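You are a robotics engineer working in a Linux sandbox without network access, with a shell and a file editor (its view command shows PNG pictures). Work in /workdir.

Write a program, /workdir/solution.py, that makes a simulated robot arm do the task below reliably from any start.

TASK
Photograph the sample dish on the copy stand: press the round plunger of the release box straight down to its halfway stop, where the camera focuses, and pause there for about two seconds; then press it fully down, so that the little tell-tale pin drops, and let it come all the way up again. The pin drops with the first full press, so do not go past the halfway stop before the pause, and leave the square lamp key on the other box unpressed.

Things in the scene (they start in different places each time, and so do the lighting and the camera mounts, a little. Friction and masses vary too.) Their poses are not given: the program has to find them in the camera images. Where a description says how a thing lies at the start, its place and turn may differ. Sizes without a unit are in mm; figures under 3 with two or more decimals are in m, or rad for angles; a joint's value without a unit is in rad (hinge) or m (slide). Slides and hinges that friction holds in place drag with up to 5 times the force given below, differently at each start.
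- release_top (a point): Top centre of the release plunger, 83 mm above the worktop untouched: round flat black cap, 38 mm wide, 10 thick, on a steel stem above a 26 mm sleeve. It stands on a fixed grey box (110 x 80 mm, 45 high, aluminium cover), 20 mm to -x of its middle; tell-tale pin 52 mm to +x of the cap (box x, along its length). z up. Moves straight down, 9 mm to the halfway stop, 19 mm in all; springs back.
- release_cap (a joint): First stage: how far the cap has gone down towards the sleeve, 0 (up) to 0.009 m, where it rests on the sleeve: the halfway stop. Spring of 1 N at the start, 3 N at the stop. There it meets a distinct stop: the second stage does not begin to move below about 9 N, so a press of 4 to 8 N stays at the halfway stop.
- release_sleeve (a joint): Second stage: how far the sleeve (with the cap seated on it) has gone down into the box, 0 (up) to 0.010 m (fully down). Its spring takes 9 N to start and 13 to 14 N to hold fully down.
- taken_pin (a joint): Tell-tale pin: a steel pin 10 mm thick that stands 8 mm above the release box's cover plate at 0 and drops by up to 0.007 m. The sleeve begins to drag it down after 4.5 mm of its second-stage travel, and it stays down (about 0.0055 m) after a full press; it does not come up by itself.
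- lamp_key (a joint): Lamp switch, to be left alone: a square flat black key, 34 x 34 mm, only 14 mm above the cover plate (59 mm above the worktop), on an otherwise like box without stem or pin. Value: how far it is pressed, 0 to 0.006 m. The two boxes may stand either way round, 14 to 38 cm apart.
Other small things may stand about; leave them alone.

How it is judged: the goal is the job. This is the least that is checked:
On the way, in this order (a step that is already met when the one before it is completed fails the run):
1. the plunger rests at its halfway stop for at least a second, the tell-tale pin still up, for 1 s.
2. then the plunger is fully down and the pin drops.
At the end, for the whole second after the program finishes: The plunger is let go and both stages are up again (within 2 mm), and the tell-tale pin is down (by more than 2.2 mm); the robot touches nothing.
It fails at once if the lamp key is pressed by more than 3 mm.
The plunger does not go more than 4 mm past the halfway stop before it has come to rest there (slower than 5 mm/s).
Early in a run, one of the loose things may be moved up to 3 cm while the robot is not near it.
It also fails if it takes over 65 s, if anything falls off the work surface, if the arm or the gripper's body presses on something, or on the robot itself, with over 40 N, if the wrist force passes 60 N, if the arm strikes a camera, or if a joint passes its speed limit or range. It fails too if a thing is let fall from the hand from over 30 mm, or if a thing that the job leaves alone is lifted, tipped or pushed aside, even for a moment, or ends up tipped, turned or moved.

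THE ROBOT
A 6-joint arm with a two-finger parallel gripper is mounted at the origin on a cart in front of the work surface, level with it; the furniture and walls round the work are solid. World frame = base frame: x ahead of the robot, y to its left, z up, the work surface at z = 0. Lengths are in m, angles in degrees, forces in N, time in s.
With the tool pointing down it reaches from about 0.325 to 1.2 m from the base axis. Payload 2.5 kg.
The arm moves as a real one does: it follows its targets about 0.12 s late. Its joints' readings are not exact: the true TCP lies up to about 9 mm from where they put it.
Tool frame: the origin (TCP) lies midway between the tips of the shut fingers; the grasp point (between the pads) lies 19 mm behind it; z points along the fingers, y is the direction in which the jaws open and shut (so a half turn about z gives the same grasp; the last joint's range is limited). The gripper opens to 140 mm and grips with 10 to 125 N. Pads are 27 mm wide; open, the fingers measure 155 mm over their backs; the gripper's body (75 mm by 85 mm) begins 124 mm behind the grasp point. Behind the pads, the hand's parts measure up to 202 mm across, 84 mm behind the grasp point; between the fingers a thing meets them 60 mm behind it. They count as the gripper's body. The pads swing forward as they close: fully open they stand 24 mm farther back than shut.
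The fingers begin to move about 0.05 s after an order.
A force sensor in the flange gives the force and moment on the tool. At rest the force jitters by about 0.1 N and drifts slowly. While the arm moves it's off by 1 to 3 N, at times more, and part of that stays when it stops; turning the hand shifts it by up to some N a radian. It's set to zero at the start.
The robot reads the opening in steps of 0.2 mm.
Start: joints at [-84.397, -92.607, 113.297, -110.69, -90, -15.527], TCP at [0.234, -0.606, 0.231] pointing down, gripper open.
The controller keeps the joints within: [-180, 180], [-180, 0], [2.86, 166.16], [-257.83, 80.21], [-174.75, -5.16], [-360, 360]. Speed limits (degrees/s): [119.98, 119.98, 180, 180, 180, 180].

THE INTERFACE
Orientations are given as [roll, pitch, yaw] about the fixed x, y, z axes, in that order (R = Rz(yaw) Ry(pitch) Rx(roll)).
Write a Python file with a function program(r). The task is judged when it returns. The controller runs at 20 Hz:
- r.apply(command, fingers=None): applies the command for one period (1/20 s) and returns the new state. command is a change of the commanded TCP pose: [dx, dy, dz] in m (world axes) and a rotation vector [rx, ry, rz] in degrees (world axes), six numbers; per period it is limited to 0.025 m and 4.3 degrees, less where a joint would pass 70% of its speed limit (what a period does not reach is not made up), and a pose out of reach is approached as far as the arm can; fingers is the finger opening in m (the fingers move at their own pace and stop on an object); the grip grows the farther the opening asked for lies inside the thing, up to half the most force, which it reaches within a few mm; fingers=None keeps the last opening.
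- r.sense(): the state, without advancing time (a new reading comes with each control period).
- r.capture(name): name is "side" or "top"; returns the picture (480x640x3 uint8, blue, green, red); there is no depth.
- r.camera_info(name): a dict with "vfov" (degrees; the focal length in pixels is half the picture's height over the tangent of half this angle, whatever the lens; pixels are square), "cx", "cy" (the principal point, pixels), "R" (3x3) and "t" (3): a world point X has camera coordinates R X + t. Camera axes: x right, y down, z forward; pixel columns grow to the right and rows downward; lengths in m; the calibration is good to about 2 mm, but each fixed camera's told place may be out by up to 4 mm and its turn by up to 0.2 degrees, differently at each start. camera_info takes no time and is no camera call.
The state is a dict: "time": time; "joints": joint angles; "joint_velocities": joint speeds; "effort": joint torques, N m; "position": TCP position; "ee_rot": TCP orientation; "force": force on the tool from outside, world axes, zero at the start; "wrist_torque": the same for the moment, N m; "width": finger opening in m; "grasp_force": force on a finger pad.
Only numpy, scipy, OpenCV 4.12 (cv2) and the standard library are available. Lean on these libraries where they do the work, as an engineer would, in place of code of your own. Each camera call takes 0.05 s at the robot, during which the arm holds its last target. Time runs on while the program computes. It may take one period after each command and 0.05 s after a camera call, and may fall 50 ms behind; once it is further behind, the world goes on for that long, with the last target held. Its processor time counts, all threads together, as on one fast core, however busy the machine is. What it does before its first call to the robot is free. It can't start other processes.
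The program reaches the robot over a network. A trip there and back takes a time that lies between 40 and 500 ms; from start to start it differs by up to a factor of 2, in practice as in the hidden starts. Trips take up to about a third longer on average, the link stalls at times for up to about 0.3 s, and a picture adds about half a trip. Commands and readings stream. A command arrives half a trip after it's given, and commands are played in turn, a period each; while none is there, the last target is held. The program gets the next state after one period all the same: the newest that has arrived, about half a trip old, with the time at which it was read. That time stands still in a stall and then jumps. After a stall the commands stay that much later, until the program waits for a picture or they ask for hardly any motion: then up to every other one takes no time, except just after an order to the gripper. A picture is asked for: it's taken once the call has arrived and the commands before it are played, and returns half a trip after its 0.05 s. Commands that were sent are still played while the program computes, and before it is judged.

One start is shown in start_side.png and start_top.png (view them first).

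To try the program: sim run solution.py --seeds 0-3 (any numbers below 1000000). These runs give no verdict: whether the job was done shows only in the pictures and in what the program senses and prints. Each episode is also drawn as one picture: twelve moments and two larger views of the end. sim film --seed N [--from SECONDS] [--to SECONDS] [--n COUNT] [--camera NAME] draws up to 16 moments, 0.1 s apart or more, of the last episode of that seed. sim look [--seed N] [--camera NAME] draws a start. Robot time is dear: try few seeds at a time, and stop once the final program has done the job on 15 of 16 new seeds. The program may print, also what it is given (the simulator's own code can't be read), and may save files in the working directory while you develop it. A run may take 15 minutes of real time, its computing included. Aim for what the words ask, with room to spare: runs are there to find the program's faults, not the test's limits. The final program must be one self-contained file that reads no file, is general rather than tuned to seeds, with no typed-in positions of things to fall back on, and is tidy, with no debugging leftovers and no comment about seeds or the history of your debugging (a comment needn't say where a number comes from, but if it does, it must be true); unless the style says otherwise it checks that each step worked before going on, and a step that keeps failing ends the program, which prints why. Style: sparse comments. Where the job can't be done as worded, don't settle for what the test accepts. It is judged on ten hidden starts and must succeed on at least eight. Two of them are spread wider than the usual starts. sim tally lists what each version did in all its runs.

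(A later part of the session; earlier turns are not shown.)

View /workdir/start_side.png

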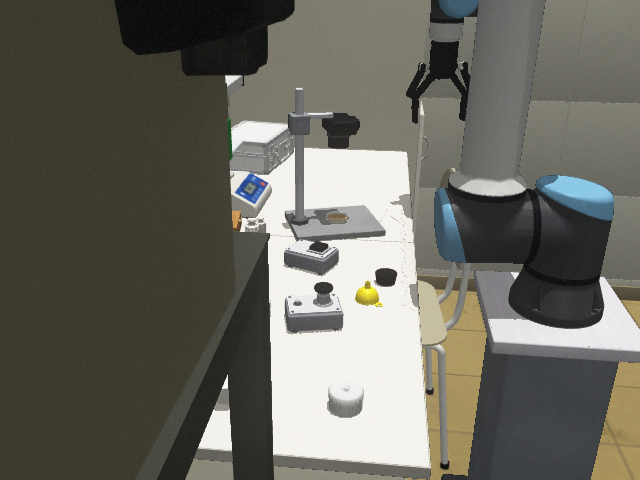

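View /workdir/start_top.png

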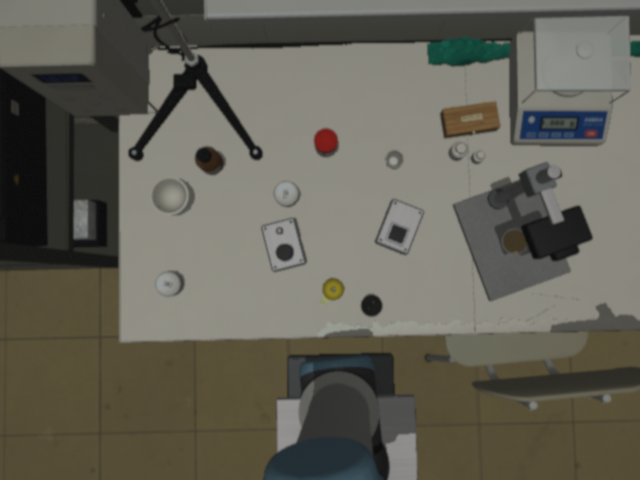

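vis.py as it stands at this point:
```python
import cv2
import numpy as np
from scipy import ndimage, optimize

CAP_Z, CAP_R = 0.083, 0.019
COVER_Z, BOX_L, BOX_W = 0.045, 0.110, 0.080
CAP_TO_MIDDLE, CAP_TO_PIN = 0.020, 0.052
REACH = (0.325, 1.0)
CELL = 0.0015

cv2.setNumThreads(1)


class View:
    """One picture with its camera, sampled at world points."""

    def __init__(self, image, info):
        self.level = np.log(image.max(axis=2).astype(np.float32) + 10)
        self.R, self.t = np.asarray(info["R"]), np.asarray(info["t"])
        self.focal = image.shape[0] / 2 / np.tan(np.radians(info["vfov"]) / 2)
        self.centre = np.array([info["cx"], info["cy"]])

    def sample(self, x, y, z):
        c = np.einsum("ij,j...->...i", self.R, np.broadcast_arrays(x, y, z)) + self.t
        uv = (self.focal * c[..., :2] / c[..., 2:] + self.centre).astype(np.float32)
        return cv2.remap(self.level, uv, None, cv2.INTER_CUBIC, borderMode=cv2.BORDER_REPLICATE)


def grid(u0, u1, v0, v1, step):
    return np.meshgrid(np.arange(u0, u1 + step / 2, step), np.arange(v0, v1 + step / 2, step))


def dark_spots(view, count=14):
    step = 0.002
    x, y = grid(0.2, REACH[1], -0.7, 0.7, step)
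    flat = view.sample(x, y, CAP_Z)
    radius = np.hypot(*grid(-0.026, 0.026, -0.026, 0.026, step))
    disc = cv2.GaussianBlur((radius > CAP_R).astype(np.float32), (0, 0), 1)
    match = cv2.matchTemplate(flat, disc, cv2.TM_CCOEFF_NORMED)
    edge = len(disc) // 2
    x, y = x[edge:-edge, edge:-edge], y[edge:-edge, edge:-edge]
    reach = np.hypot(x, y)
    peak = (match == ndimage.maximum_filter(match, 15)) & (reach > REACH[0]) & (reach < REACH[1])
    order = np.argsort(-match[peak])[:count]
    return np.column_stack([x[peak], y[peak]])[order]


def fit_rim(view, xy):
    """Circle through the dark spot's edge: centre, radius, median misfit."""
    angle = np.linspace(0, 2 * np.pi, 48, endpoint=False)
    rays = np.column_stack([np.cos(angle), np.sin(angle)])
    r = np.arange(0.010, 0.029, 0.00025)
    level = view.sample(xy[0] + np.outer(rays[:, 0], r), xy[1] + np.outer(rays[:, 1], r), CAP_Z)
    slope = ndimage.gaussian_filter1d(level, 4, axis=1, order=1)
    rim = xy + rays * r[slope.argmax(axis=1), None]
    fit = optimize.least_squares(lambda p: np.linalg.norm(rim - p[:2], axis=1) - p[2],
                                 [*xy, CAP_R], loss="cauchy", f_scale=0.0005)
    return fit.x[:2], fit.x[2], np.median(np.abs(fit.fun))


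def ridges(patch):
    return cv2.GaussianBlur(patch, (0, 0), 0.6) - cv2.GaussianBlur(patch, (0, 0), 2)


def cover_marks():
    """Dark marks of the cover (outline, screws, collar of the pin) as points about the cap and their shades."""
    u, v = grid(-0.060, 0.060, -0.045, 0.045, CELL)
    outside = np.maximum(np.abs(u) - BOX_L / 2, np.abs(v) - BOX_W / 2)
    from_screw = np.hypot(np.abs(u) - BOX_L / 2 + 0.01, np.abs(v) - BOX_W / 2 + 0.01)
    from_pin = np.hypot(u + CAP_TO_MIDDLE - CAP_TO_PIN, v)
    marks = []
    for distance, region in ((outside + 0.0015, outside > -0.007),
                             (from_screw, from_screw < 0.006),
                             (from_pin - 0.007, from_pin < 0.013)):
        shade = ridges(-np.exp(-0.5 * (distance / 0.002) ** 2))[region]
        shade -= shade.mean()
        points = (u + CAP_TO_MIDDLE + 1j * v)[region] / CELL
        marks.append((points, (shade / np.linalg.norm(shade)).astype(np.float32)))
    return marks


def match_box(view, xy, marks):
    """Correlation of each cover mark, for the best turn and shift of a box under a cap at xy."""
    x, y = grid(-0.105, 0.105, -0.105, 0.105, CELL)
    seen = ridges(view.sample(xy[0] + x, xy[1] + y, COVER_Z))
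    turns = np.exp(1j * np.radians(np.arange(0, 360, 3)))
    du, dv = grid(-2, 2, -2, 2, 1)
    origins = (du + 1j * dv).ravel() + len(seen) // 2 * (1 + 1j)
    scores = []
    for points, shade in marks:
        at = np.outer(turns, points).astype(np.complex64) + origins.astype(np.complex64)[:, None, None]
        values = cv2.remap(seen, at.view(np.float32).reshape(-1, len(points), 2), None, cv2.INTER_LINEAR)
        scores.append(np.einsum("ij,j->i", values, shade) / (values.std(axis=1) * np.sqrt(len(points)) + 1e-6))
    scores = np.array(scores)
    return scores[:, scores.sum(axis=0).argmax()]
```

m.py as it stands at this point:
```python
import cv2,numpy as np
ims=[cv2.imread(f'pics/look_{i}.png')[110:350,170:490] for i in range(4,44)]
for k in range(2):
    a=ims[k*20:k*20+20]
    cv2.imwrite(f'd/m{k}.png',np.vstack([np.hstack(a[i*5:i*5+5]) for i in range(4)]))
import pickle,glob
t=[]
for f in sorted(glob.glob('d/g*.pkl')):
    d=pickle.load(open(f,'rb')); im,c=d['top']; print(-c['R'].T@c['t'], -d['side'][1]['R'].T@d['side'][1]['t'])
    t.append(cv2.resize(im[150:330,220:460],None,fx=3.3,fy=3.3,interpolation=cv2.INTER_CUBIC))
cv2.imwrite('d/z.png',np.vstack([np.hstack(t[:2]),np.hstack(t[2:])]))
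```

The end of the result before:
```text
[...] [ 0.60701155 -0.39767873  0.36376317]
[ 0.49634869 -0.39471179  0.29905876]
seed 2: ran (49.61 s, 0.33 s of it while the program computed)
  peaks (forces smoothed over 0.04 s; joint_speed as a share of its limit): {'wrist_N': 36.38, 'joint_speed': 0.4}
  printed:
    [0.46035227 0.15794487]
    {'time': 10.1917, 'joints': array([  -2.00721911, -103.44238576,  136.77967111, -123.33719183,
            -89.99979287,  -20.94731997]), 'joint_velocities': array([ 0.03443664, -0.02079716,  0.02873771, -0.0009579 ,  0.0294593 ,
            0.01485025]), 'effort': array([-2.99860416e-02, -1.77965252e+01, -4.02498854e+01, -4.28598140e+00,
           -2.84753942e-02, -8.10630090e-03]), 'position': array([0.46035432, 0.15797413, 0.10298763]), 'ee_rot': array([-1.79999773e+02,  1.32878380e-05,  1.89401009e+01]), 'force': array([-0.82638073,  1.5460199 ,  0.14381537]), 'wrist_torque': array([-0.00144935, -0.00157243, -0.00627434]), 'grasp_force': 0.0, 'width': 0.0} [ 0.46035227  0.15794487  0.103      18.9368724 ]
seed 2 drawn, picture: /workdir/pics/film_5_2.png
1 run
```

```bash
cd /workdir; cat > a.py <<'E'
import pickle,glob,numpy as np,cv2
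L,pics,xy=pickle.load(open(sorted(glob.glob('d/p1*.pkl'))[-1],'rb'))
np.set_printoptions(suppress=True,linewidth=150,precision=3)
for l in L[160::4]: print('%.2f cmd %.2f z %.2f'%(l[0],l[1]*1e3,l[4]*1e3),l[5:11])
def cr(im): return cv2.resize(im[200:360,260:420],None,fx=3,fy=3,interpolation=cv2.INTER_CUBIC)
cv2.imwrite('d/z.png',np.hstack([pics['top'][0],cr(pics['side'][0]),cr(pics['cside'][0]),cr(pics['e'][0])]))
E
python3 a.py
```

View /workdir/d/z.png

View /workdir/pics/film_5_2.png

```text
8.73 cmd 103.00 z 122.47 [ 0.889  1.416 -1.806  0.003  0.014 -0.004]
8.93 cmd 103.00 z 108.89 [-0.434  2.214 -0.682  0.007  0.002 -0.007]
9.12 cmd 103.00 z 103.43 [-0.401  1.602 -0.131  0.004 -0.001 -0.013]
9.33 cmd 103.00 z 102.97 [-0.859  1.566 -0.015  0.     0.006 -0.013]
9.53 cmd 103.00 z 102.99 [-0.73   1.531  0.354 -0.004  0.005 -0.005]
9.72 cmd 103.00 z 103.01 [-0.609  1.614  0.374  0.011  0.004  0.005]
9.94 cmd 103.00 z 103.01 [-0.802  1.387  0.251  0.004 -0.003 -0.002]
10.13 cmd 103.00 z 102.98 [-0.802  1.555  0.115 -0.022 -0.008 -0.003]
11.43 cmd 102.70 z 102.97 [-0.94   1.463  0.163  0.002 -0.    -0.015]
11.62 cmd 102.30 z 102.99 [-0.689  1.616  0.079 -0.012  0.005 -0.006]
11.82 cmd 101.90 z 102.77 [-0.642  1.317  0.421 -0.015 -0.009 -0.011]
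12.02 cmd 101.50 z 102.36 [-0.525  1.524  0.291 -0.014  0.009  0.012]
12.22 cmd 101.10 z 101.98 [-0.19   1.363  0.115  0.003  0.009 -0.005]
12.43 cmd 100.70 z 101.59 [-0.263  1.776  0.143  0.005 -0.008 -0.02 ]
12.63 cmd 100.30 z 101.18 [-0.407  1.148  0.222 -0.01   0.006  0.002]
12.83 cmd 99.90 z 100.78 [-0.539  1.645  0.525 -0.013  0.007 -0.012]
13.03 cmd 99.50 z 100.41 [-0.594  1.484  0.555 -0.014  0.012 -0.009]
13.22 cmd 99.10 z 100.04 [-0.666  1.363  0.119 -0.003  0.003 -0.007]
13.43 cmd 98.70 z 99.60 [-0.752  1.238  0.374 -0.003  0.004 -0.015]
13.62 cmd 98.30 z 99.23 [-0.662  1.39   0.508 -0.013 -0.002 -0.01 ]
13.82 cmd 97.90 z 98.81 [-0.424  1.205  0.035 -0.008  0.004 -0.006]
14.03 cmd 97.50 z 98.49 [-0.548  1.621 -0.092 -0.003  0.003  0.007]
14.22 cmd 97.10 z 98.02 [-0.333  1.637 -0.021 -0.005  0.005 -0.   ]
14.43 cmd 96.70 z 97.63 [-0.111  1.755  0.019  0.012 -0.001  0.004]
14.63 cmd 96.30 z 97.21 [-0.247  1.982  0.309 -0.014 -0.001  0.007]
14.82 cmd 95.90 z 96.79 [-0.449  1.901 -0.116 -0.01   0.012  0.004]
15.03 cmd 95.50 z 96.43 [-0.597  1.978 -0.045 -0.007 -0.002  0.   ]
15.22 cmd 95.10 z 96.05 [-0.531  2.098  0.057 -0.003  0.005 -0.002]
15.43 cmd 94.70 z 95.62 [-0.324  2.265  0.264 -0.008 -0.001  0.01 ]
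15.62 cmd 94.30 z 95.26 [-0.611  2.302  0.588 -0.018 -0.012 -0.01 ]
15.82 cmd 93.90 z 94.81 [-0.662  2.435  0.512 -0.012  0.013 -0.014]
16.02 cmd 93.50 z 94.42 [-0.81   2.239  0.762 -0.024  0.007  0.005]
16.23 cmd 93.10 z 94.01 [-0.758  2.167  0.853  0.     0.012  0.002]
16.43 cmd 92.70 z 93.61 [-0.337  2.295  0.486 -0.017  0.008  0.005]
16.62 cmd 92.30 z 93.24 [-0.678  2.452  0.343 -0.006 -0.005 -0.008]
16.79 cmd 91.90 z 92.91 [-0.498  1.861  0.222  0.004 -0.001  0.   ]
17.02 cmd 91.50 z 92.40 [-0.46   1.877  0.081 -0.01   0.003  0.005]
17.23 cmd 91.10 z 92.06 [-0.617  2.157  0.053 -0.004  0.003 -0.007]
17.43 cmd 90.70 z 91.57 [-0.845  1.927 -0.163 -0.016 -0.005 -0.001]
17.62 cmd 90.30 z 91.18 [-0.526  1.683  0.025 -0.002  0.007  0.01 ]
17.82 cmd 89.90 z 90.83 [-0.398  1.766 -0.083  0.003  0.001 -0.003]
18.02 cmd 89.50 z 90.40 [-0.784  1.555  0.235  0.     0.009 -0.   ]
18.21 cmd 89.10 z 90.01 [-0.478  1.851  0.331 -0.009  0.008 -0.006]
18.43 cmd 88.70 z 89.61 [-0.791  2.165  0.591 -0.011  0.001  0.007]
18.62 cmd 88.30 z 89.22 [-0.551  2.067  0.385 -0.017  0.004  0.   ]
18.82 cmd 87.90 z 88.80 [-0.496  2.309  0.257 -0.007  0.002 -0.003]
18.97 cmd 87.50 z 88.53 [-0.539  2.626  0.241 -0.011  0.012 -0.004]
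19.23 cmd 87.10 z 88.03 [-0.722  2.418  0.375 -0.005  0.007 -0.   ]
19.43 cmd 86.70 z 87.77 [-0.666  2.29  -0.052 -0.004  0.002  0.016]
19.62 cmd 86.30 z 87.18 [-0.949  2.208 -0.09  -0.017  0.005 -0.005]
19.82 cmd 85.90 z 86.83 [-0.684  2.189  0.158 -0.005  0.007  0.004]
20.02 cmd 85.50 z 86.38 [-0.614  2.319  0.164  0.005  0.015 -0.005]
20.23 cmd 85.10 z 86.03 [-0.635  2.49  -0.416  0.01   0.002  0.001]
20.43 cmd 84.70 z 85.58 [-0.804  2.046 -0.172 -0.01   0.001  0.003]
20.62 cmd 84.30 z 85.20 [-0.879  2.06  -0.419  0.007 -0.008 -0.01 ]
20.81 cmd 83.90 z 84.85 [-0.892  2.01  -0.259  0.001 -0.004 -0.022]
21.02 cmd 83.50 z 84.49 [-0.772  2.364  0.689 -0.004  0.094 -0.001]
21.23 cmd 83.10 z 84.04 [-1.43   2.207  0.765  0.     0.109 -0.004]
21.43 cmd 82.70 z 83.69 [-0.989  2.325  0.744  0.02   0.129  0.005]
21.62 cmd 82.30 z 83.25 [-1.039  2.232  0.87  -0.002  0.148  0.005]
21.83 cmd 81.90 z 82.88 [-0.704  1.74   0.926  0.006  0.14   0.009]
22.02 cmd 81.50 z 82.46 [-0.78   1.278  1.177  0.009  0.146 -0.006]
22.23 cmd 81.10 z 82.09 [-0.747  1.795  1.37   0.014  0.181  0.   ]
22.42 cmd 80.70 z 81.71 [-0.83   1.643  1.525 -0.002  0.174  0.002]
22.62 cmd 80.30 z 81.24 [-1.06   1.219  1.431  0.011  0.194 -0.006]
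22.82 cmd 79.90 z 80.92 [-0.921  1.545  1.593  0.018  0.212 -0.   ]
23.00 cmd 79.50 z 80.56 [-1.514  1.447  2.057  0.011  0.225  0.009]
23.22 cmd 79.30 z 80.11 [-1.222  1.754  2.228  0.013  0.231 -0.002]
23.43 cmd 79.30 z 79.70 [-1.467  1.653  2.243  0.002  0.253 -0.012]
23.62 cmd 79.30 z 79.40 [-1.511  1.615  2.515  0.008  0.246  0.007]
23.82 cmd 79.30 z 79.37 [-1.746  1.654  2.342 -0.003  0.263 -0.007]
24.01 cmd 79.30 z 79.40 [-1.721  1.751  2.485  0.005  0.25  -0.001]
24.23 cmd 79.30 z 79.38 [-1.679  1.601  2.522  0.006  0.258 -0.006]
24.43 cmd 79.30 z 79.39 [-1.755  1.696  2.629 -0.002  0.259 -0.022]
24.62 cmd 79.30 z 79.36 [-1.573  1.713  2.714  0.003  0.255 -0.021]
25.38 cmd 78.90 z 79.41 [-1.606  1.591  2.57   0.006  0.258 -0.007]
25.59 cmd 78.90 z 79.35 [-1.918  1.576  2.598  0.003  0.289 -0.005]
25.79 cmd 78.90 z 79.01 [-1.829  1.556  2.473  0.013  0.265 -0.013]
26.00 cmd 78.90 z 78.99 [-1.58   1.608  2.454 -0.002  0.268 -0.003]
26.18 cmd 78.50 z 78.95 [-1.629  1.465  2.473  0.005  0.264  0.003]
26.38 cmd 78.50 z 78.97 [-1.629  1.553  2.584  0.005  0.261  0.004]
26.59 cmd 78.50 z 78.66 [-1.594  1.287  2.425  0.016  0.277 -0.002]
26.78 cmd 78.50 z 78.55 [-1.707  1.007  2.33   0.009  0.272 -0.012]
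26.98 cmd 78.10 z 78.58 [-1.78   1.246  2.348  0.025  0.286 -0.025]
27.18 cmd 78.10 z 78.58 [-1.757  1.252  2.495  0.011  0.303 -0.007]
27.38 cmd 78.10 z 78.22 [-2.005  1.384  2.224 -0.004  0.279 -0.016]
27.58 cmd 78.10 z 78.15 [-1.98   1.155  2.296  0.01   0.29  -0.004]
27.79 cmd 77.70 z 78.20 [-1.873  1.156  2.659  0.017  0.291 -0.015]
27.99 cmd 77.70 z 78.20 [-1.999  1.346  2.52   0.004  0.319 -0.001]
28.20 cmd 77.70 z 77.79 [-1.756  1.27   2.665  0.01   0.306 -0.008]
28.36 cmd 77.70 z 77.76 [-1.9    1.379  2.487  0.006  0.306 -0.004]
28.59 cmd 77.30 z 77.77 [-1.843  1.235  2.544  0.01   0.302 -0.009]
28.80 cmd 77.30 z 77.79 [-1.737  1.185  2.701 -0.     0.327  0.006]
28.99 cmd 77.30 z 77.45 [-1.569  1.601  2.729  0.021  0.307 -0.004]
29.17 cmd 77.30 z 77.39 [-1.86   1.555  2.725 -0.001  0.33   0.   ]
29.40 cmd 76.90 z 77.38 [-1.735  1.58   2.641  0.002  0.325 -0.   ]
29.58 cmd 76.90 z 77.35 [-1.917  1.577  2.735 -0.013  0.327 -0.01 ]
29.77 cmd 76.90 z 77.07 [-1.896  1.466  2.67  -0.006  0.303 -0.012]
29.97 cmd 76.90 z 77.00 [-1.99   1.298  2.909  0.023  0.34  -0.013]
30.18 cmd 76.50 z 77.00 [-1.883  1.498  2.825  0.004  0.342 -0.01 ]
30.39 cmd 76.50 z 77.00 [-1.792  1.524  2.884  0.004  0.357  0.006]
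30.58 cmd 76.50 z 76.62 [-1.569  1.418  2.704  0.003  0.326 -0.002]
30.79 cmd 76.50 z 76.57 [-1.955  1.524  2.516  0.     0.348 -0.007]
30.99 cmd 76.10 z 76.58 [-1.982  1.159  2.413  0.002  0.349 -0.01 ]
31.20 cmd 76.10 z 76.59 [-1.984  1.26   2.634  0.007  0.368 -0.005]
31.40 cmd 76.10 z 76.27 [-1.648  1.613  2.472  0.016  0.343 -0.012]
31.59 cmd 76.10 z 76.19 [-1.904  1.576  2.595  0.01   0.38  -0.011]
31.79 cmd 75.70 z 76.19 [-1.768  1.496  2.716  0.003  0.374 -0.006]
31.98 cmd 75.70 z 76.23 [-1.849  1.702  2.791 -0.007  0.382 -0.007]
32.19 cmd 75.70 z 75.86 [-1.446  1.73   2.51   0.015  0.375 -0.003]
32.38 cmd 75.70 z 75.80 [-1.848  1.784  2.694  0.015  0.395 -0.007]
32.58 cmd 75.30 z 75.79 [-1.762  1.661  2.732  0.011  0.378 -0.006]
32.79 cmd 75.30 z 75.81 [-1.726  1.668  2.704  0.012  0.429  0.004]
32.98 cmd 75.30 z 75.47 [-2.681  1.698  5.127  0.009  0.747 -0.012]
33.20 cmd 75.30 z 75.47 [-2.904  1.789  5.423 -0.02   0.837 -0.008]
33.38 cmd 74.90 z 75.50 [-3.023  1.671  5.141 -0.022  0.842  0.003]
33.60 cmd 74.90 z 75.45 [-3.163  1.794  5.759 -0.024  0.886  0.013]
33.79 cmd 74.90 z 75.21 [-4.586  1.477  8.87  -0.082  1.441  0.008]
33.99 cmd 74.90 z 75.17 [-4.495  1.282  8.589 -0.078  1.448  0.008]
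34.20 cmd 74.90 z 75.18 [-4.443  1.33   8.62  -0.078  1.443 -0.017]
34.39 cmd 74.90 z 75.18 [-4.567  1.402  8.508 -0.084  1.453  0.005]
34.58 cmd 74.90 z 75.18 [-4.38   1.369  8.564 -0.094  1.46  -0.007]
34.79 cmd 74.90 z 75.18 [-4.603  1.277  8.731 -0.091  1.445 -0.005]
35.00 cmd 74.90 z 75.18 [-4.824  1.252  8.871 -0.08   1.464  0.009]
35.17 cmd 74.90 z 75.15 [-4.593  1.447  8.46  -0.071  1.452  0.004]
35.39 cmd 74.90 z 75.18 [-4.622  1.382  8.55  -0.079  1.44   0.015]
35.59 cmd 74.90 z 75.22 [-4.663  1.275  8.631 -0.08   1.462 -0.   ]
35.78 cmd 74.90 z 75.18 [-4.501  1.454  8.65  -0.082  1.446 -0.001]
35.98 cmd 74.90 z 75.14 [-4.51   1.416  8.414 -0.078  1.453  0.   ]
36.19 cmd 74.50 z 75.18 [-4.516  1.309  8.772 -0.077  1.463  0.01 ]
36.39 cmd 74.10 z 75.18 [-4.421  1.466  8.416 -0.092  1.462  0.005]
36.59 cmd 73.70 z 74.92 [-4.317  1.258  8.76  -0.085  1.472  0.013]
36.79 cmd 73.30 z 74.49 [-4.257  1.495  8.768 -0.086  1.486  0.016]
37.00 cmd 72.90 z 74.09 [-4.405  1.575  8.985 -0.086  1.531  0.013]
37.20 cmd 72.50 z 73.70 [-4.605  1.322  9.045 -0.095  1.555 -0.007]
37.39 cmd 72.10 z 73.31 [-4.66   1.984  9.538 -0.1    1.585  0.017]
37.58 cmd 71.70 z 72.95 [-4.608  1.696  9.793 -0.1    1.613  0.014]
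37.59 cmd 71.30 z 72.96 [-4.641  1.453  9.844 -0.111  1.593  0.011]
37.99 cmd 70.90 z 72.29 [-4.782  1.411 10.151 -0.116  1.644  0.009]
38.17 cmd 70.50 z 71.84 [-4.642  1.388  9.882 -0.107  1.674  0.008]
38.39 cmd 70.10 z 71.29 [-5.018  1.497 10.205 -0.111  1.704  0.003]
38.58 cmd 69.70 z 70.99 [-5.093  1.356 10.375 -0.109  1.737 -0.002]
38.80 cmd 69.30 z 70.54 [-5.648  1.925 11.103 -0.123  1.905  0.012]
38.99 cmd 68.90 z 70.15 [-5.712  1.641 11.372 -0.139  1.934  0.002]
39.18 cmd 68.50 z 69.78 [-5.856  2.008 11.532 -0.136  1.95  -0.01 ]
39.39 cmd 68.10 z 69.37 [-6.161  1.57  11.737 -0.133  2.006  0.   ]
39.60 cmd 67.70 z 68.97 [-6.295  1.241 11.701 -0.135  2.021  0.012]
39.77 cmd 67.30 z 68.63 [-5.994  1.24  11.708 -0.128  2.027  0.002]
39.98 cmd 66.90 z 68.21 [-6.237  1.2   11.679 -0.134  2.053  0.001]
40.19 cmd 66.50 z 67.79 [-6.318  1.082 11.934 -0.137  2.104  0.012]
40.38 cmd 66.10 z 67.43 [-6.243  1.246 11.986 -0.145  2.12   0.013]
40.59 cmd 65.70 z 67.01 [-6.457  1.299 11.864 -0.152  2.15   0.011]
40.77 cmd 65.30 z 66.69 [-6.653  1.378 12.152 -0.159  2.172  0.012]
40.99 cmd 64.90 z 66.23 [-6.515  1.617 12.538 -0.164  2.198 -0.009]
41.19 cmd 64.50 z 65.82 [-6.916  1.237 12.811 -0.164  2.22   0.002]
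41.39 cmd 64.10 z 65.42 [-6.735  1.399 12.639 -0.164  2.241  0.009]
41.59 cmd 63.70 z 65.10 [-8.433  1.041 16.542 -0.269  2.943  0.008]
41.77 cmd 63.70 z 64.93 [-11.995   0.739  22.746  -0.394   4.075   0.005]
41.99 cmd 63.70 z 64.71 [-15.714   0.58   30.801  -0.554   5.532   0.018]
42.17 cmd 63.70 z 64.64 [-16.663   0.532  32.39   -0.6     5.94   -0.001]
42.39 cmd 63.70 z 64.65 [-16.834   0.34   32.403  -0.613   5.955   0.006]
42.59 cmd 63.70 z 64.64 [-16.825   0.318  32.664  -0.609   5.941   0.005]
42.79 cmd 63.98 z 64.63 [-16.809   0.298  32.636  -0.603   5.949  -0.004]
42.98 cmd 64.80 z 64.62 [-16.87    0.287  32.527  -0.608   5.947   0.006]
43.19 cmd 66.09 z 64.70 [-15.153   0.317  29.423  -0.539   5.363   0.012]
43.39 cmd 67.79 z 65.13 [-9.289  0.988 17.289 -0.284  3.235  0.006]
43.58 cmd 69.84 z 65.91 [-6.072  1.421 11.997 -0.165  2.138  0.021]
43.79 cmd 72.19 z 67.47 [-5.547  1.552 11.778 -0.138  2.036  0.004]
43.99 cmd 74.77 z 69.43 [-5.312  1.357 10.067 -0.127  1.91   0.013]
44.19 cmd 77.53 z 71.14 [-5.443  1.297  9.488 -0.106  1.843  0.   ]
44.39 cmd 80.41 z 72.86 [-5.348  1.854  8.793 -0.077  1.672  0.008]
44.59 cmd 83.35 z 75.40 [-4.51   2.015  6.902 -0.085  1.46  -0.002]
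44.80 cmd 86.29 z 78.13 [-1.507  2.357  1.875  0.018  0.316 -0.005]
45.00 cmd 89.17 z 81.00 [-1.681  1.367  0.918  0.028  0.222 -0.012]
45.17 cmd 91.93 z 83.44 [-1.033  2.298  0.721  0.011  0.158 -0.   ]
45.39 cmd 94.51 z 86.70 [-0.846  2.428 -0.599  0.008 -0.007 -0.008]
45.49 cmd 96.86 z 88.18 [-0.972  1.892 -0.92   0.008 -0.01  -0.01 ]
45.78 cmd 98.91 z 92.20 [-0.902  1.519 -0.457  0.017 -0.003  0.003]
45.99 cmd 100.61 z 94.82 [-0.523  1.586 -0.13   0.02   0.02   0.004]
46.18 cmd 101.90 z 97.04 [-0.192  1.834 -0.138 -0.002  0.013  0.023]
46.39 cmd 102.72 z 99.16 [-0.662  1.847 -0.183 -0.006 -0.001  0.004]
46.58 cmd 103.00 z 100.72 [-0.729  1.644 -0.827  0.006  0.012 -0.006]
46.78 cmd 103.00 z 101.96 [-0.931  2.032 -0.551 -0.008  0.008  0.005]
46.99 cmd 103.00 z 102.81 [-0.34   1.791 -0.495  0.005  0.004  0.003]
47.19 cmd 103.00 z 103.01 [-0.52   1.639 -0.662  0.007  0.004  0.007]
47.39 cmd 103.00 z 102.95 [-0.509  1.85  -0.476  0.013  0.002  0.002]
47.59 cmd 103.00 z 102.99 [-0.619  1.576 -0.546  0.003  0.008  0.   ]
```

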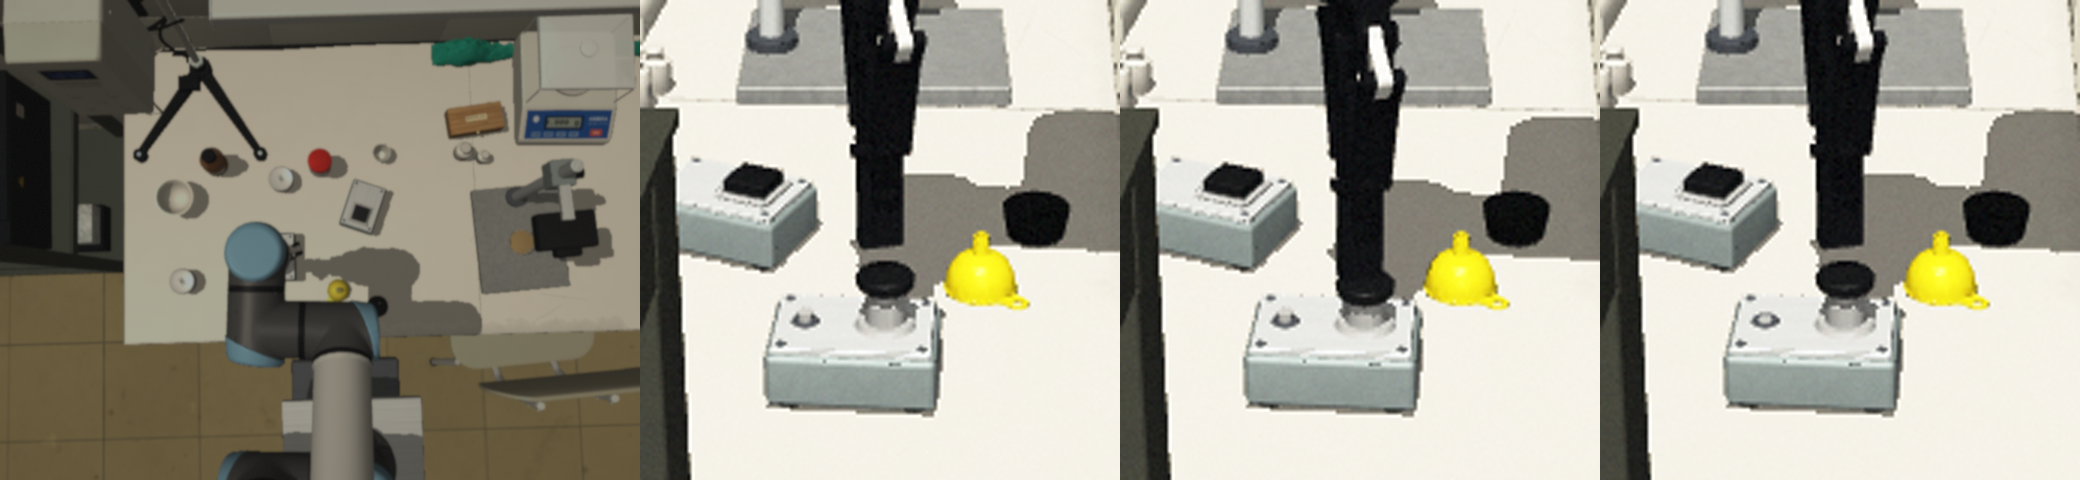

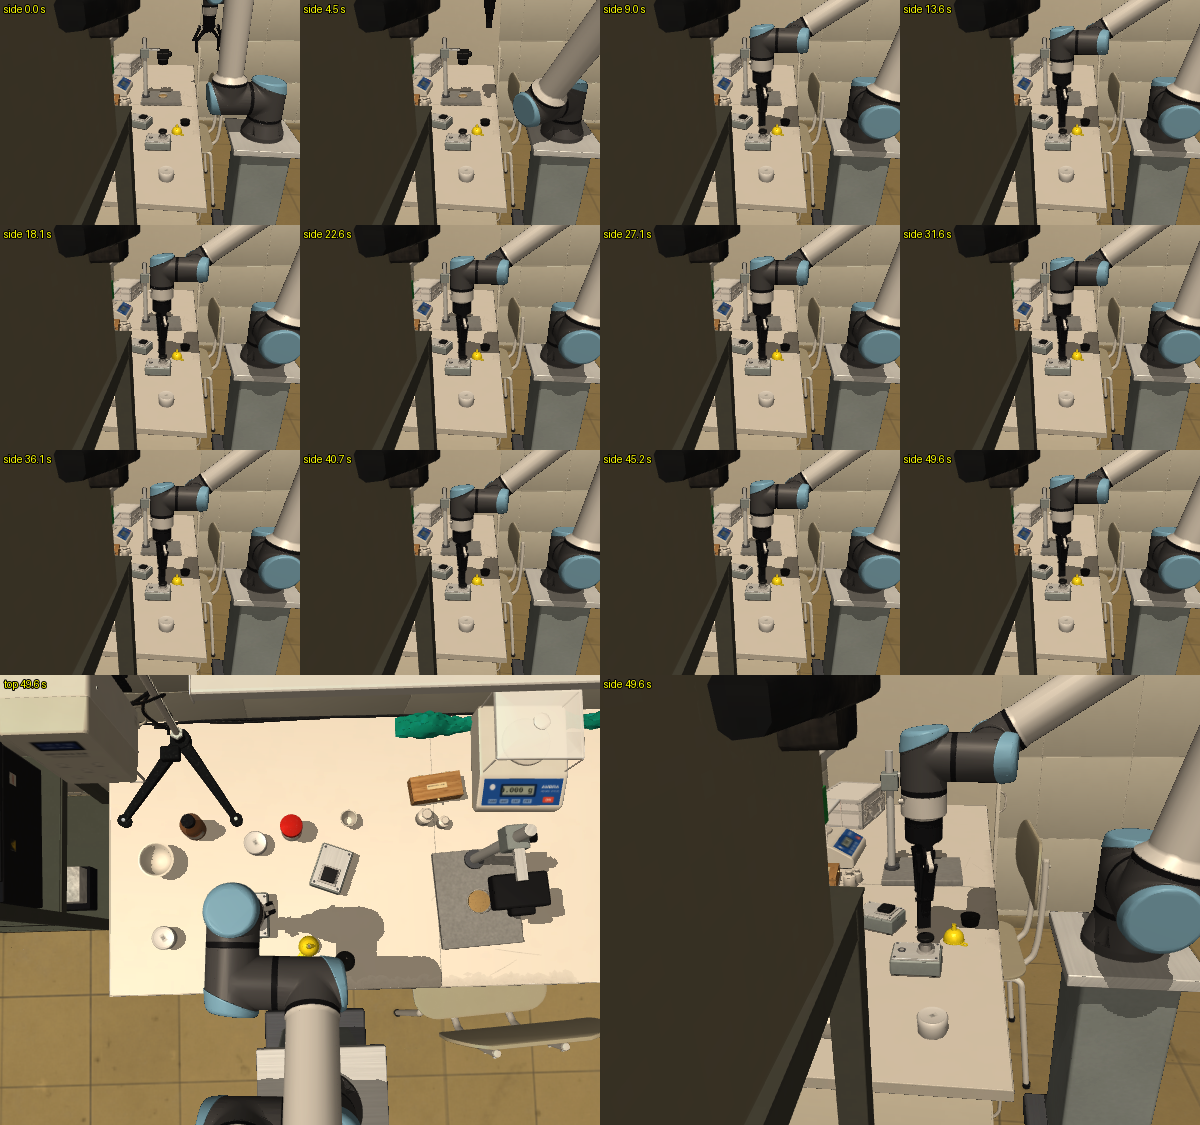

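```bash
cd /workdir; python3 - <<'E'
v=open('vis.py').read()
body=v[v.index('class View'):]
head='''"""Press a two-stage camera release: halfway, pause, fully down, let go."""
import cv2
import numpy as np
from scipy import ndimage, optimize

CAP_Z, CAP_R = 0.083, 0.019
COVER_Z, BOX_L, BOX_W = 0.045, 0.110, 0.080
CAP_TO_MIDDLE, CAP_TO_PIN = 0.020, 0.052
FIRST_STAGE, SECOND_STAGE = 0.009, 0.010
REACH = (0.325, 1.0)
CELL = 0.0015

PERIOD = 0.05
TRAVEL_Z = 0.46  # clears the copy stand
HEIGHT_DOUBT = 0.015
TOUCH_MOMENT, TOUCH_FORCE = 0.05, 1.8
HALF_FORCE, HALF_WINDOW = 4.5, (3.8, 8.0)
FULL_FORCE, BUMP_FORCE = 16.5, 25.0
NUDGE = 0.00025
PAUSE = 2.0

cv2.setNumThreads(1)


class Failure(Exception):
    pass


'''
tail='''

def find_cap(r, marks):
    """The round spot that has a box and a pin where the release box has them, or None."""
    view = View(r.capture("top"), r.camera_info("top"))
    best, best_score = None, 0.45
    for spot in dark_spots(view):
        xy, radius, misfit = fit_rim(view, spot)
        if not 0.015 < radius < 0.0215 or misfit > 0.0015:
            continue
        outline, screws, pin = match_box(view, xy, marks)
        score = (outline + screws + pin) / 3 - 100 * misfit
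        if pin > 0.5 and outline > 0.2 and score > best_score:
            best, best_score = xy, score
    return best


class Arm:
    """Shut fingers pointing down, the hand turning with the base."""

    def __init__(self, r):
        self.r = r
        self.state = r.sense()
        self.target = np.array(self.state["position"], float)
        self.yaw = self.state["ee_rot"][2]
        self.zero = self.load = self.wrench()

    def wrench(self):
        return np.r_[self.state["force"], self.state["wrist_torque"]]

    def step(self, position, yaw=None):
        yaw = self.yaw if yaw is None else yaw
        self.state = self.r.apply([*(position - self.target), 0, 0, yaw - self.yaw], fingers=0.0)
        self.target, self.yaw = np.array(position), yaw
        self.load = self.wrench() - self.zero

    def hold(self, seconds):
        """Mean load while standing still."""
        loads = []
        for _ in range(max(1, round(seconds / PERIOD))):
            self.step(self.target)
            loads.append(self.load)
        return np.mean(loads, axis=0)

    def settle(self):
        self.hold(0.25)
        self.r.capture("top")  # returns only when all earlier commands have been played
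        return self.hold(0.2)

    def tare(self):
        self.zero = self.zero + self.hold(0.4)

    def swing(self, goal, speed=0.2):
        """Smooth move along an arc round the base."""
        def polar(p):
            return np.array([np.hypot(p[0], p[1]), np.arctan2(p[1], p[0]), p[2]])
        start, end = np.r_[polar(self.target), self.yaw], np.r_[polar(goal), np.degrees(polar(goal)[1])]
        periods = int(np.linalg.norm(goal - self.target) / speed / PERIOD) + 8
        for u in np.linspace(0, 1, periods + 1)[1:]:
            radius, azimuth, z, yaw = start + (end - start) * u * u * (3 - 2 * u)
            self.step(np.array([radius * np.cos(azimuth), radius * np.sin(azimuth), z]), yaw)
            if np.linalg.norm(self.load[:3]) > BUMP_FORCE:
                raise Failure("the hand met something on its way")

    def go(self, xy, z):
        goal = np.array([*xy, z])
        for _ in range(3):
            self.swing(goal)
            self.settle()
            if np.linalg.norm(self.state["position"] - goal) < 0.0015:
                return
            self.target = np.array(self.state["position"])
        raise Failure(f"the arm does not reach {goal.round(3)}")

    def slide(self, z, speed, stop=None):
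        """Straight up or down to z; True if stop(load) held for three readings in a row before that."""
        periods = int(abs(z - self.target[2]) / speed / PERIOD) + 1
        count = 0
        for height in np.linspace(self.target[2], z, periods + 1)[1:]:
            self.step(np.array([*self.target[:2], height]))
            if stop and stop(self.load):
                count += 1
            else:
                count, self.free_z = 0, self.state["position"][2]
            if count == 3:
                return True
        return False

    def nudge_until(self, force, floor):
        """Small steps down, each awaited, so that the link's delay cannot overload a stiff stop."""
        while (push := self.settle()[2]) < force:
            if self.target[2] < floor:
                raise Failure(f"no stop where one should be: only {push:.1f} N")
            self.slide(self.target[2] - NUDGE, 0.01)
        return push


def tilted(load):
    return np.hypot(load[3], load[4]) > TOUCH_MOMENT


def touching(load):
    # The arm yields sideways under load, so the moment shows a light touch sooner than the force.
    return tilted(load) or load[2] > TOUCH_FORCE


def touch_cap(arm):
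    """Height reading at which the fingers meet the cap, or None."""
    for _ in range(3):
        arm.tare()
        if not arm.slide(CAP_Z - HEIGHT_DOUBT, 0.004, touching):
            return None
        top, felt_early = arm.free_z, tilted(arm.load)
        if touching(arm.settle()):
            return top if felt_early else top + FIRST_STAGE / 2
    return None


def reach_cap(arm, marks):
    lookout = arm.target[:2].copy()
    why = None
    for _ in range(3):
        xy = find_cap(arm.r, marks)
        if xy is None:
            why = "the release plunger is not to be seen"
            arm.go(lookout, TRAVEL_Z)
            continue
        arm.swing(np.array([*arm.target[:2], TRAVEL_Z]))
        arm.go(xy, TRAVEL_Z)
        arm.go(xy, CAP_Z + HEIGHT_DOUBT)
        top = touch_cap(arm)
        if top is not None:
            print(f"cap at {xy.round(4)}, touched at z = {top:.4f}")
            return top
        why = "the plunger was not felt where it was seen"
        if arm.state["time"] > 25:
            break
        arm.swing(np.array([*xy, TRAVEL_Z]))
        arm.go(lookout, TRAVEL_Z)
    raise Failure(why)


def press_halfway(arm, top):
    stop = top - FIRST_STAGE
    arm.slide(min(stop + 0.0006, arm.target[2]), 0.003, lambda load: load[2] > HALF_FORCE)
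    for _ in range(4):
        push = arm.nudge_until(HALF_FORCE, stop - 0.005)
        if push < HALF_WINDOW[1]:
            push = arm.hold(PAUSE - 0.5)[2]  # the last step's settling is part of the pause
            if HALF_WINDOW[0] < push < HALF_WINDOW[1]:
                print(f"paused {1000 * (top - arm.state['position'][2]):.1f} mm down with {push:.1f} N")
                return
        if push >= HALF_WINDOW[1]:
            arm.slide(arm.target[2] + 3 * NUDGE, 0.01)
    raise Failure("the plunger does not rest at its halfway stop")


def press_fully(arm):
    halfway = arm.state["position"][2]
    bottom = arm.target[2] - SECOND_STAGE
    arm.slide(bottom, 0.006, lambda load: load[2] > FULL_FORCE)
    push = arm.nudge_until(FULL_FORCE, bottom - 0.003)
    travel = halfway - arm.state["position"][2]
    if travel < SECOND_STAGE - 0.001:
        raise Failure(f"the second stage jams after {1000 * travel:.1f} mm")
    print(f"pressed {1000 * travel:.1f} mm further with {push:.1f} N")


def let_go(arm, top):
    arm.slide(top - 0.0018, 0.015)
    pressed = arm.settle()
    arm.slide(top + 0.005, 0.015)
    lost = pressed - arm.settle()
    if not (tilted(lost) or lost[2] > 0.7):
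        raise Failure("the plunger did not follow the fingers back up")
    print("the plunger came back up")


def program(r):
    marks = cover_marks()
    arm = Arm(r)
    try:
        top = reach_cap(arm, marks)
        press_halfway(arm, top)
        press_fully(arm)
        let_go(arm, top)
    except Failure as failure:
        print("failed:", failure)
    arm.slide(max(arm.target[2], CAP_Z + 0.06), 0.06)
    arm.settle()
'''
s=head+body.rstrip()+'\n'+tail
s=s.replace('''        self.zero = self.load = self.wrench()
''','''        self.zero, self.load = self.wrench(), np.zeros(6)
        self.free_z = self.target[2]
''')
open('solution.py','w').write(s)
E
cat > wrap.py <<'E'

import pickle,time
_p=program
class Spy:
    def __init__(s,r): s.r=r;s.log=[];s.z=r.sense()['position'][2];s.pics=[]
    def sense(s): return s.r.sense()
    def camera_info(s,n): return s.r.camera_info(n)
    def capture(s,n):
        if not s.pics: im=s.r.capture(n); s.pics.append((0,im)); return im
        im=s.r.capture('side'); s.pics.append((s.z,im)); return im
    def apply(s,c,fingers=None):
        st=s.r.apply(c,fingers); s.z+=c[2]
        s.log.append(np.r_[st['time'],s.z,st['position'],st['force'],st['wrist_torque']]); return st
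def program(r):
    s=Spy(r); _p(s)
    pickle.dump((np.array(s.log),s.pics,r.camera_info('side'),r.camera_info('top')),open('/workdir/d/w%d.pkl'%time.time_ns(),'wb'))
E
cat > t3.py <<'E'
from solution import *
import pickle,glob
D=[pickle.load(open(f,'rb'))['top'] for f in sorted(glob.glob('d/g*.pkl'))]
c0=D[0][1]
D+=[(cv2.imread(f'pics/look_{i}.png'),c0) for i in range(4,44)]
class R:
    def capture(s,n):return im
    def camera_info(s,n):return c
m=cover_marks()
for im,c in D: print(np.round(find_cap(R(),m),2),end=' ')
E
python3 t3.py; cat solution.py wrap.py > dev.py; sim run dev.py --seeds 0,1,20,17
```

```text
[0.46 0.16] [0.58 0.24] [ 0.53 -0.09] [ 0.5  -0.06] [0.46 0.12] [0.52 0.15] [ 0.5 -0.1] [ 0.4  -0.15] [ 0.43 -0.03] [0.43 0.18] [ 0.57 -0.08] [0.46 0.15] [ 0.59 -0.18] [0.44 0.02] [ 0.51 -0.09] [0.5  0.17] [ 0.42 -0.13] [0.56 0.19] [ 0.41 -0.16] [0.51 0.01] [0.39 0.16] [ 0.42 -0.04] [0.47 0.15] [0.43 0.28] [0.39 0.22] [ 0.51 -0.11] [0.58 0.01] [ 0.46 -0.08] [0.41 0.17] [ 0.5  -0.16] [0.45 0.24] [ 0.49 -0.17] [0.53 0.11] [ 0.5  -0.17] [ 0.43 -0.11] [0.45 0.16] [0.45 0.16] [0.44 0.08] [0.4  0.18] [0.52 0.17] [0.46 0.02] [0.49 0.22] [0.4  0.24] [0.55 0.17] seed 0: ran (38.47 s, 0.91 s of it while the program computed)
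  peaks (forces smoothed over 0.04 s; joint_speed as a share of its limit): {'wrist_N': 17.81, 'joint_speed': 0.23}
  printed:
    cap at [0.5844 0.2428], touched at z = 0.0851
    paused 9.2 mm down with 4.9 N
    pressed 10.3 mm further with 16.6 N
    the plunger came back up
seed 1: ran (37.93 s, 0.68 s of it while the program computed)
  peaks (forces smoothed over 0.04 s; joint_speed as a share of its limit): {'wrist_N': 22.98, 'joint_speed': 0.21}
  printed:
    cap at [ 0.5265 -0.0899], touched at z = 0.0847
    paused 9.1 mm down with 7.2 N
    pressed 10.4 mm further with 20.0 N
    the plunger came back up
seed 20: ran (40.27 s, 0.73 s of it while the program computed)
  peaks (forces smoothed over 0.04 s; joint_speed as a share of its limit): {'wrist_N': 21.6, 'joint_speed': 0.21}
  printed:
    cap at [ 0.5134 -0.1134], touched at z = 0.0847
    paused 9.1 mm down with 6.8 N
    pressed 10.4 mm further with 18.9 N
    the plunger came back up
seed 17: ran (43.54 s, 0.81 s of it while the program computed)
  peaks (forces smoothed over 0.04 s; joint_speed as a share of its limit): {'wrist_N': 22.79, 'joint_speed': 0.24}
  printed:
    cap at [0.4485 0.1515], touched at z = 0.0846
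    paused 9.2 mm down with 6.1 N
    pressed 10.4 mm further with 20.6 N
    the plunger came back up
seed 0 drawn, picture: /workdir/pics/film_9_0.png
seed 1 drawn, picture: /workdir/pics/film_9_1.png
seed 17 drawn, picture: /workdir/pics/film_9_17.png
seed 20 drawn, picture: /workdir/pics/film_9_20.png
4 run
```

```bash
cd /workdir; cat > b.py <<'E'
import pickle,glob,numpy as np,cv2,sys
n=int(sys.argv[1]); rows=[];plots=[]
for f in sorted(glob.glob('d/w1*.pkl'))[-n:]:
    L,pics,c,ct=pickle.load(open(f,'rb'))
    i=L[:,4].argmin(); X=np.r_[L[i,2:4],.07]; p=c['R']@X+c['t']; fo=240/np.tan(np.radians(c['vfov'])/2)
    u,v=fo*p[:2]/p[2]+[c['cx'],c['cy']]
    zs=np.array([a[0] for a in pics])
    h=np.where((L[:,4]<.1)&(np.arange(len(L))<i))[0]; f0=L[h[15]:h[25],7].mean()
    F=L[:,7]-f0; k=np.where((F>3.9)&(F<8.2)&(np.arange(len(L))<i)&(L[:,4]<.08))[0]
    print(X[:2].round(3),'in window %.2f s'%(L[k[-1],0]-L[k[0],0]),'z range %.2f'%(1e3*np.ptp(L[k,4])), 'max free moment %.3f'%np.hypot(*(L[h[15]:h[60],8:10]-L[h[15]:h[25],8:10].mean(0)).T).max())
    j=zs[1:].argmin()+1
    half=max(a for a in range(1,j) if zs[a]>zs[j]+.007)
    rows.append(np.hstack([cv2.resize(cv2.getRectSubPix(pics[a][1],(76,60),(u-6,v+4)),None,fx=3,fy=3,interpolation=cv2.INTER_CUBIC) for a in(2,half,j,-1)]))
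    cv2.putText(rows[-1],str(X[:2].round(3)),(2,14),0,.5,(0,0,255),1)
    im=np.full((180,600,3),255,np.uint8)
    for y,col in(((L[:,4]-.06)*4000,(255,0,0)),(F*7+10,(0,0,255))):
        cv2.polylines(im,[np.c_[(L[:,0]-10)*15,180-y].astype(np.int32)],False,col)
    plots.append(im)
if n>4: 
    if n%2: rows.append(rows[0]*0)
    cv2.imwrite('d/z.png',np.vstack([np.hstack(rows[i:i+2]) for i in range(0,len(rows),2)]))
else: cv2.imwrite('d/z.png',np.hstack([np.vstack(rows),np.vstack(plots)]))
E
python3 b.py 4
```

View /workdir/d/z.png

```text
[ 0.527 -0.09 ] in window 2.11 s z range 0.07 max free moment 0.025
[0.585 0.243] in window 2.08 s z range 0.10 max free moment 0.027
[ 0.514 -0.114] in window 2.36 s z range 0.57 max free moment 0.026
[0.449 0.151] in window 2.39 s z range 0.41 max free moment 0.050
```

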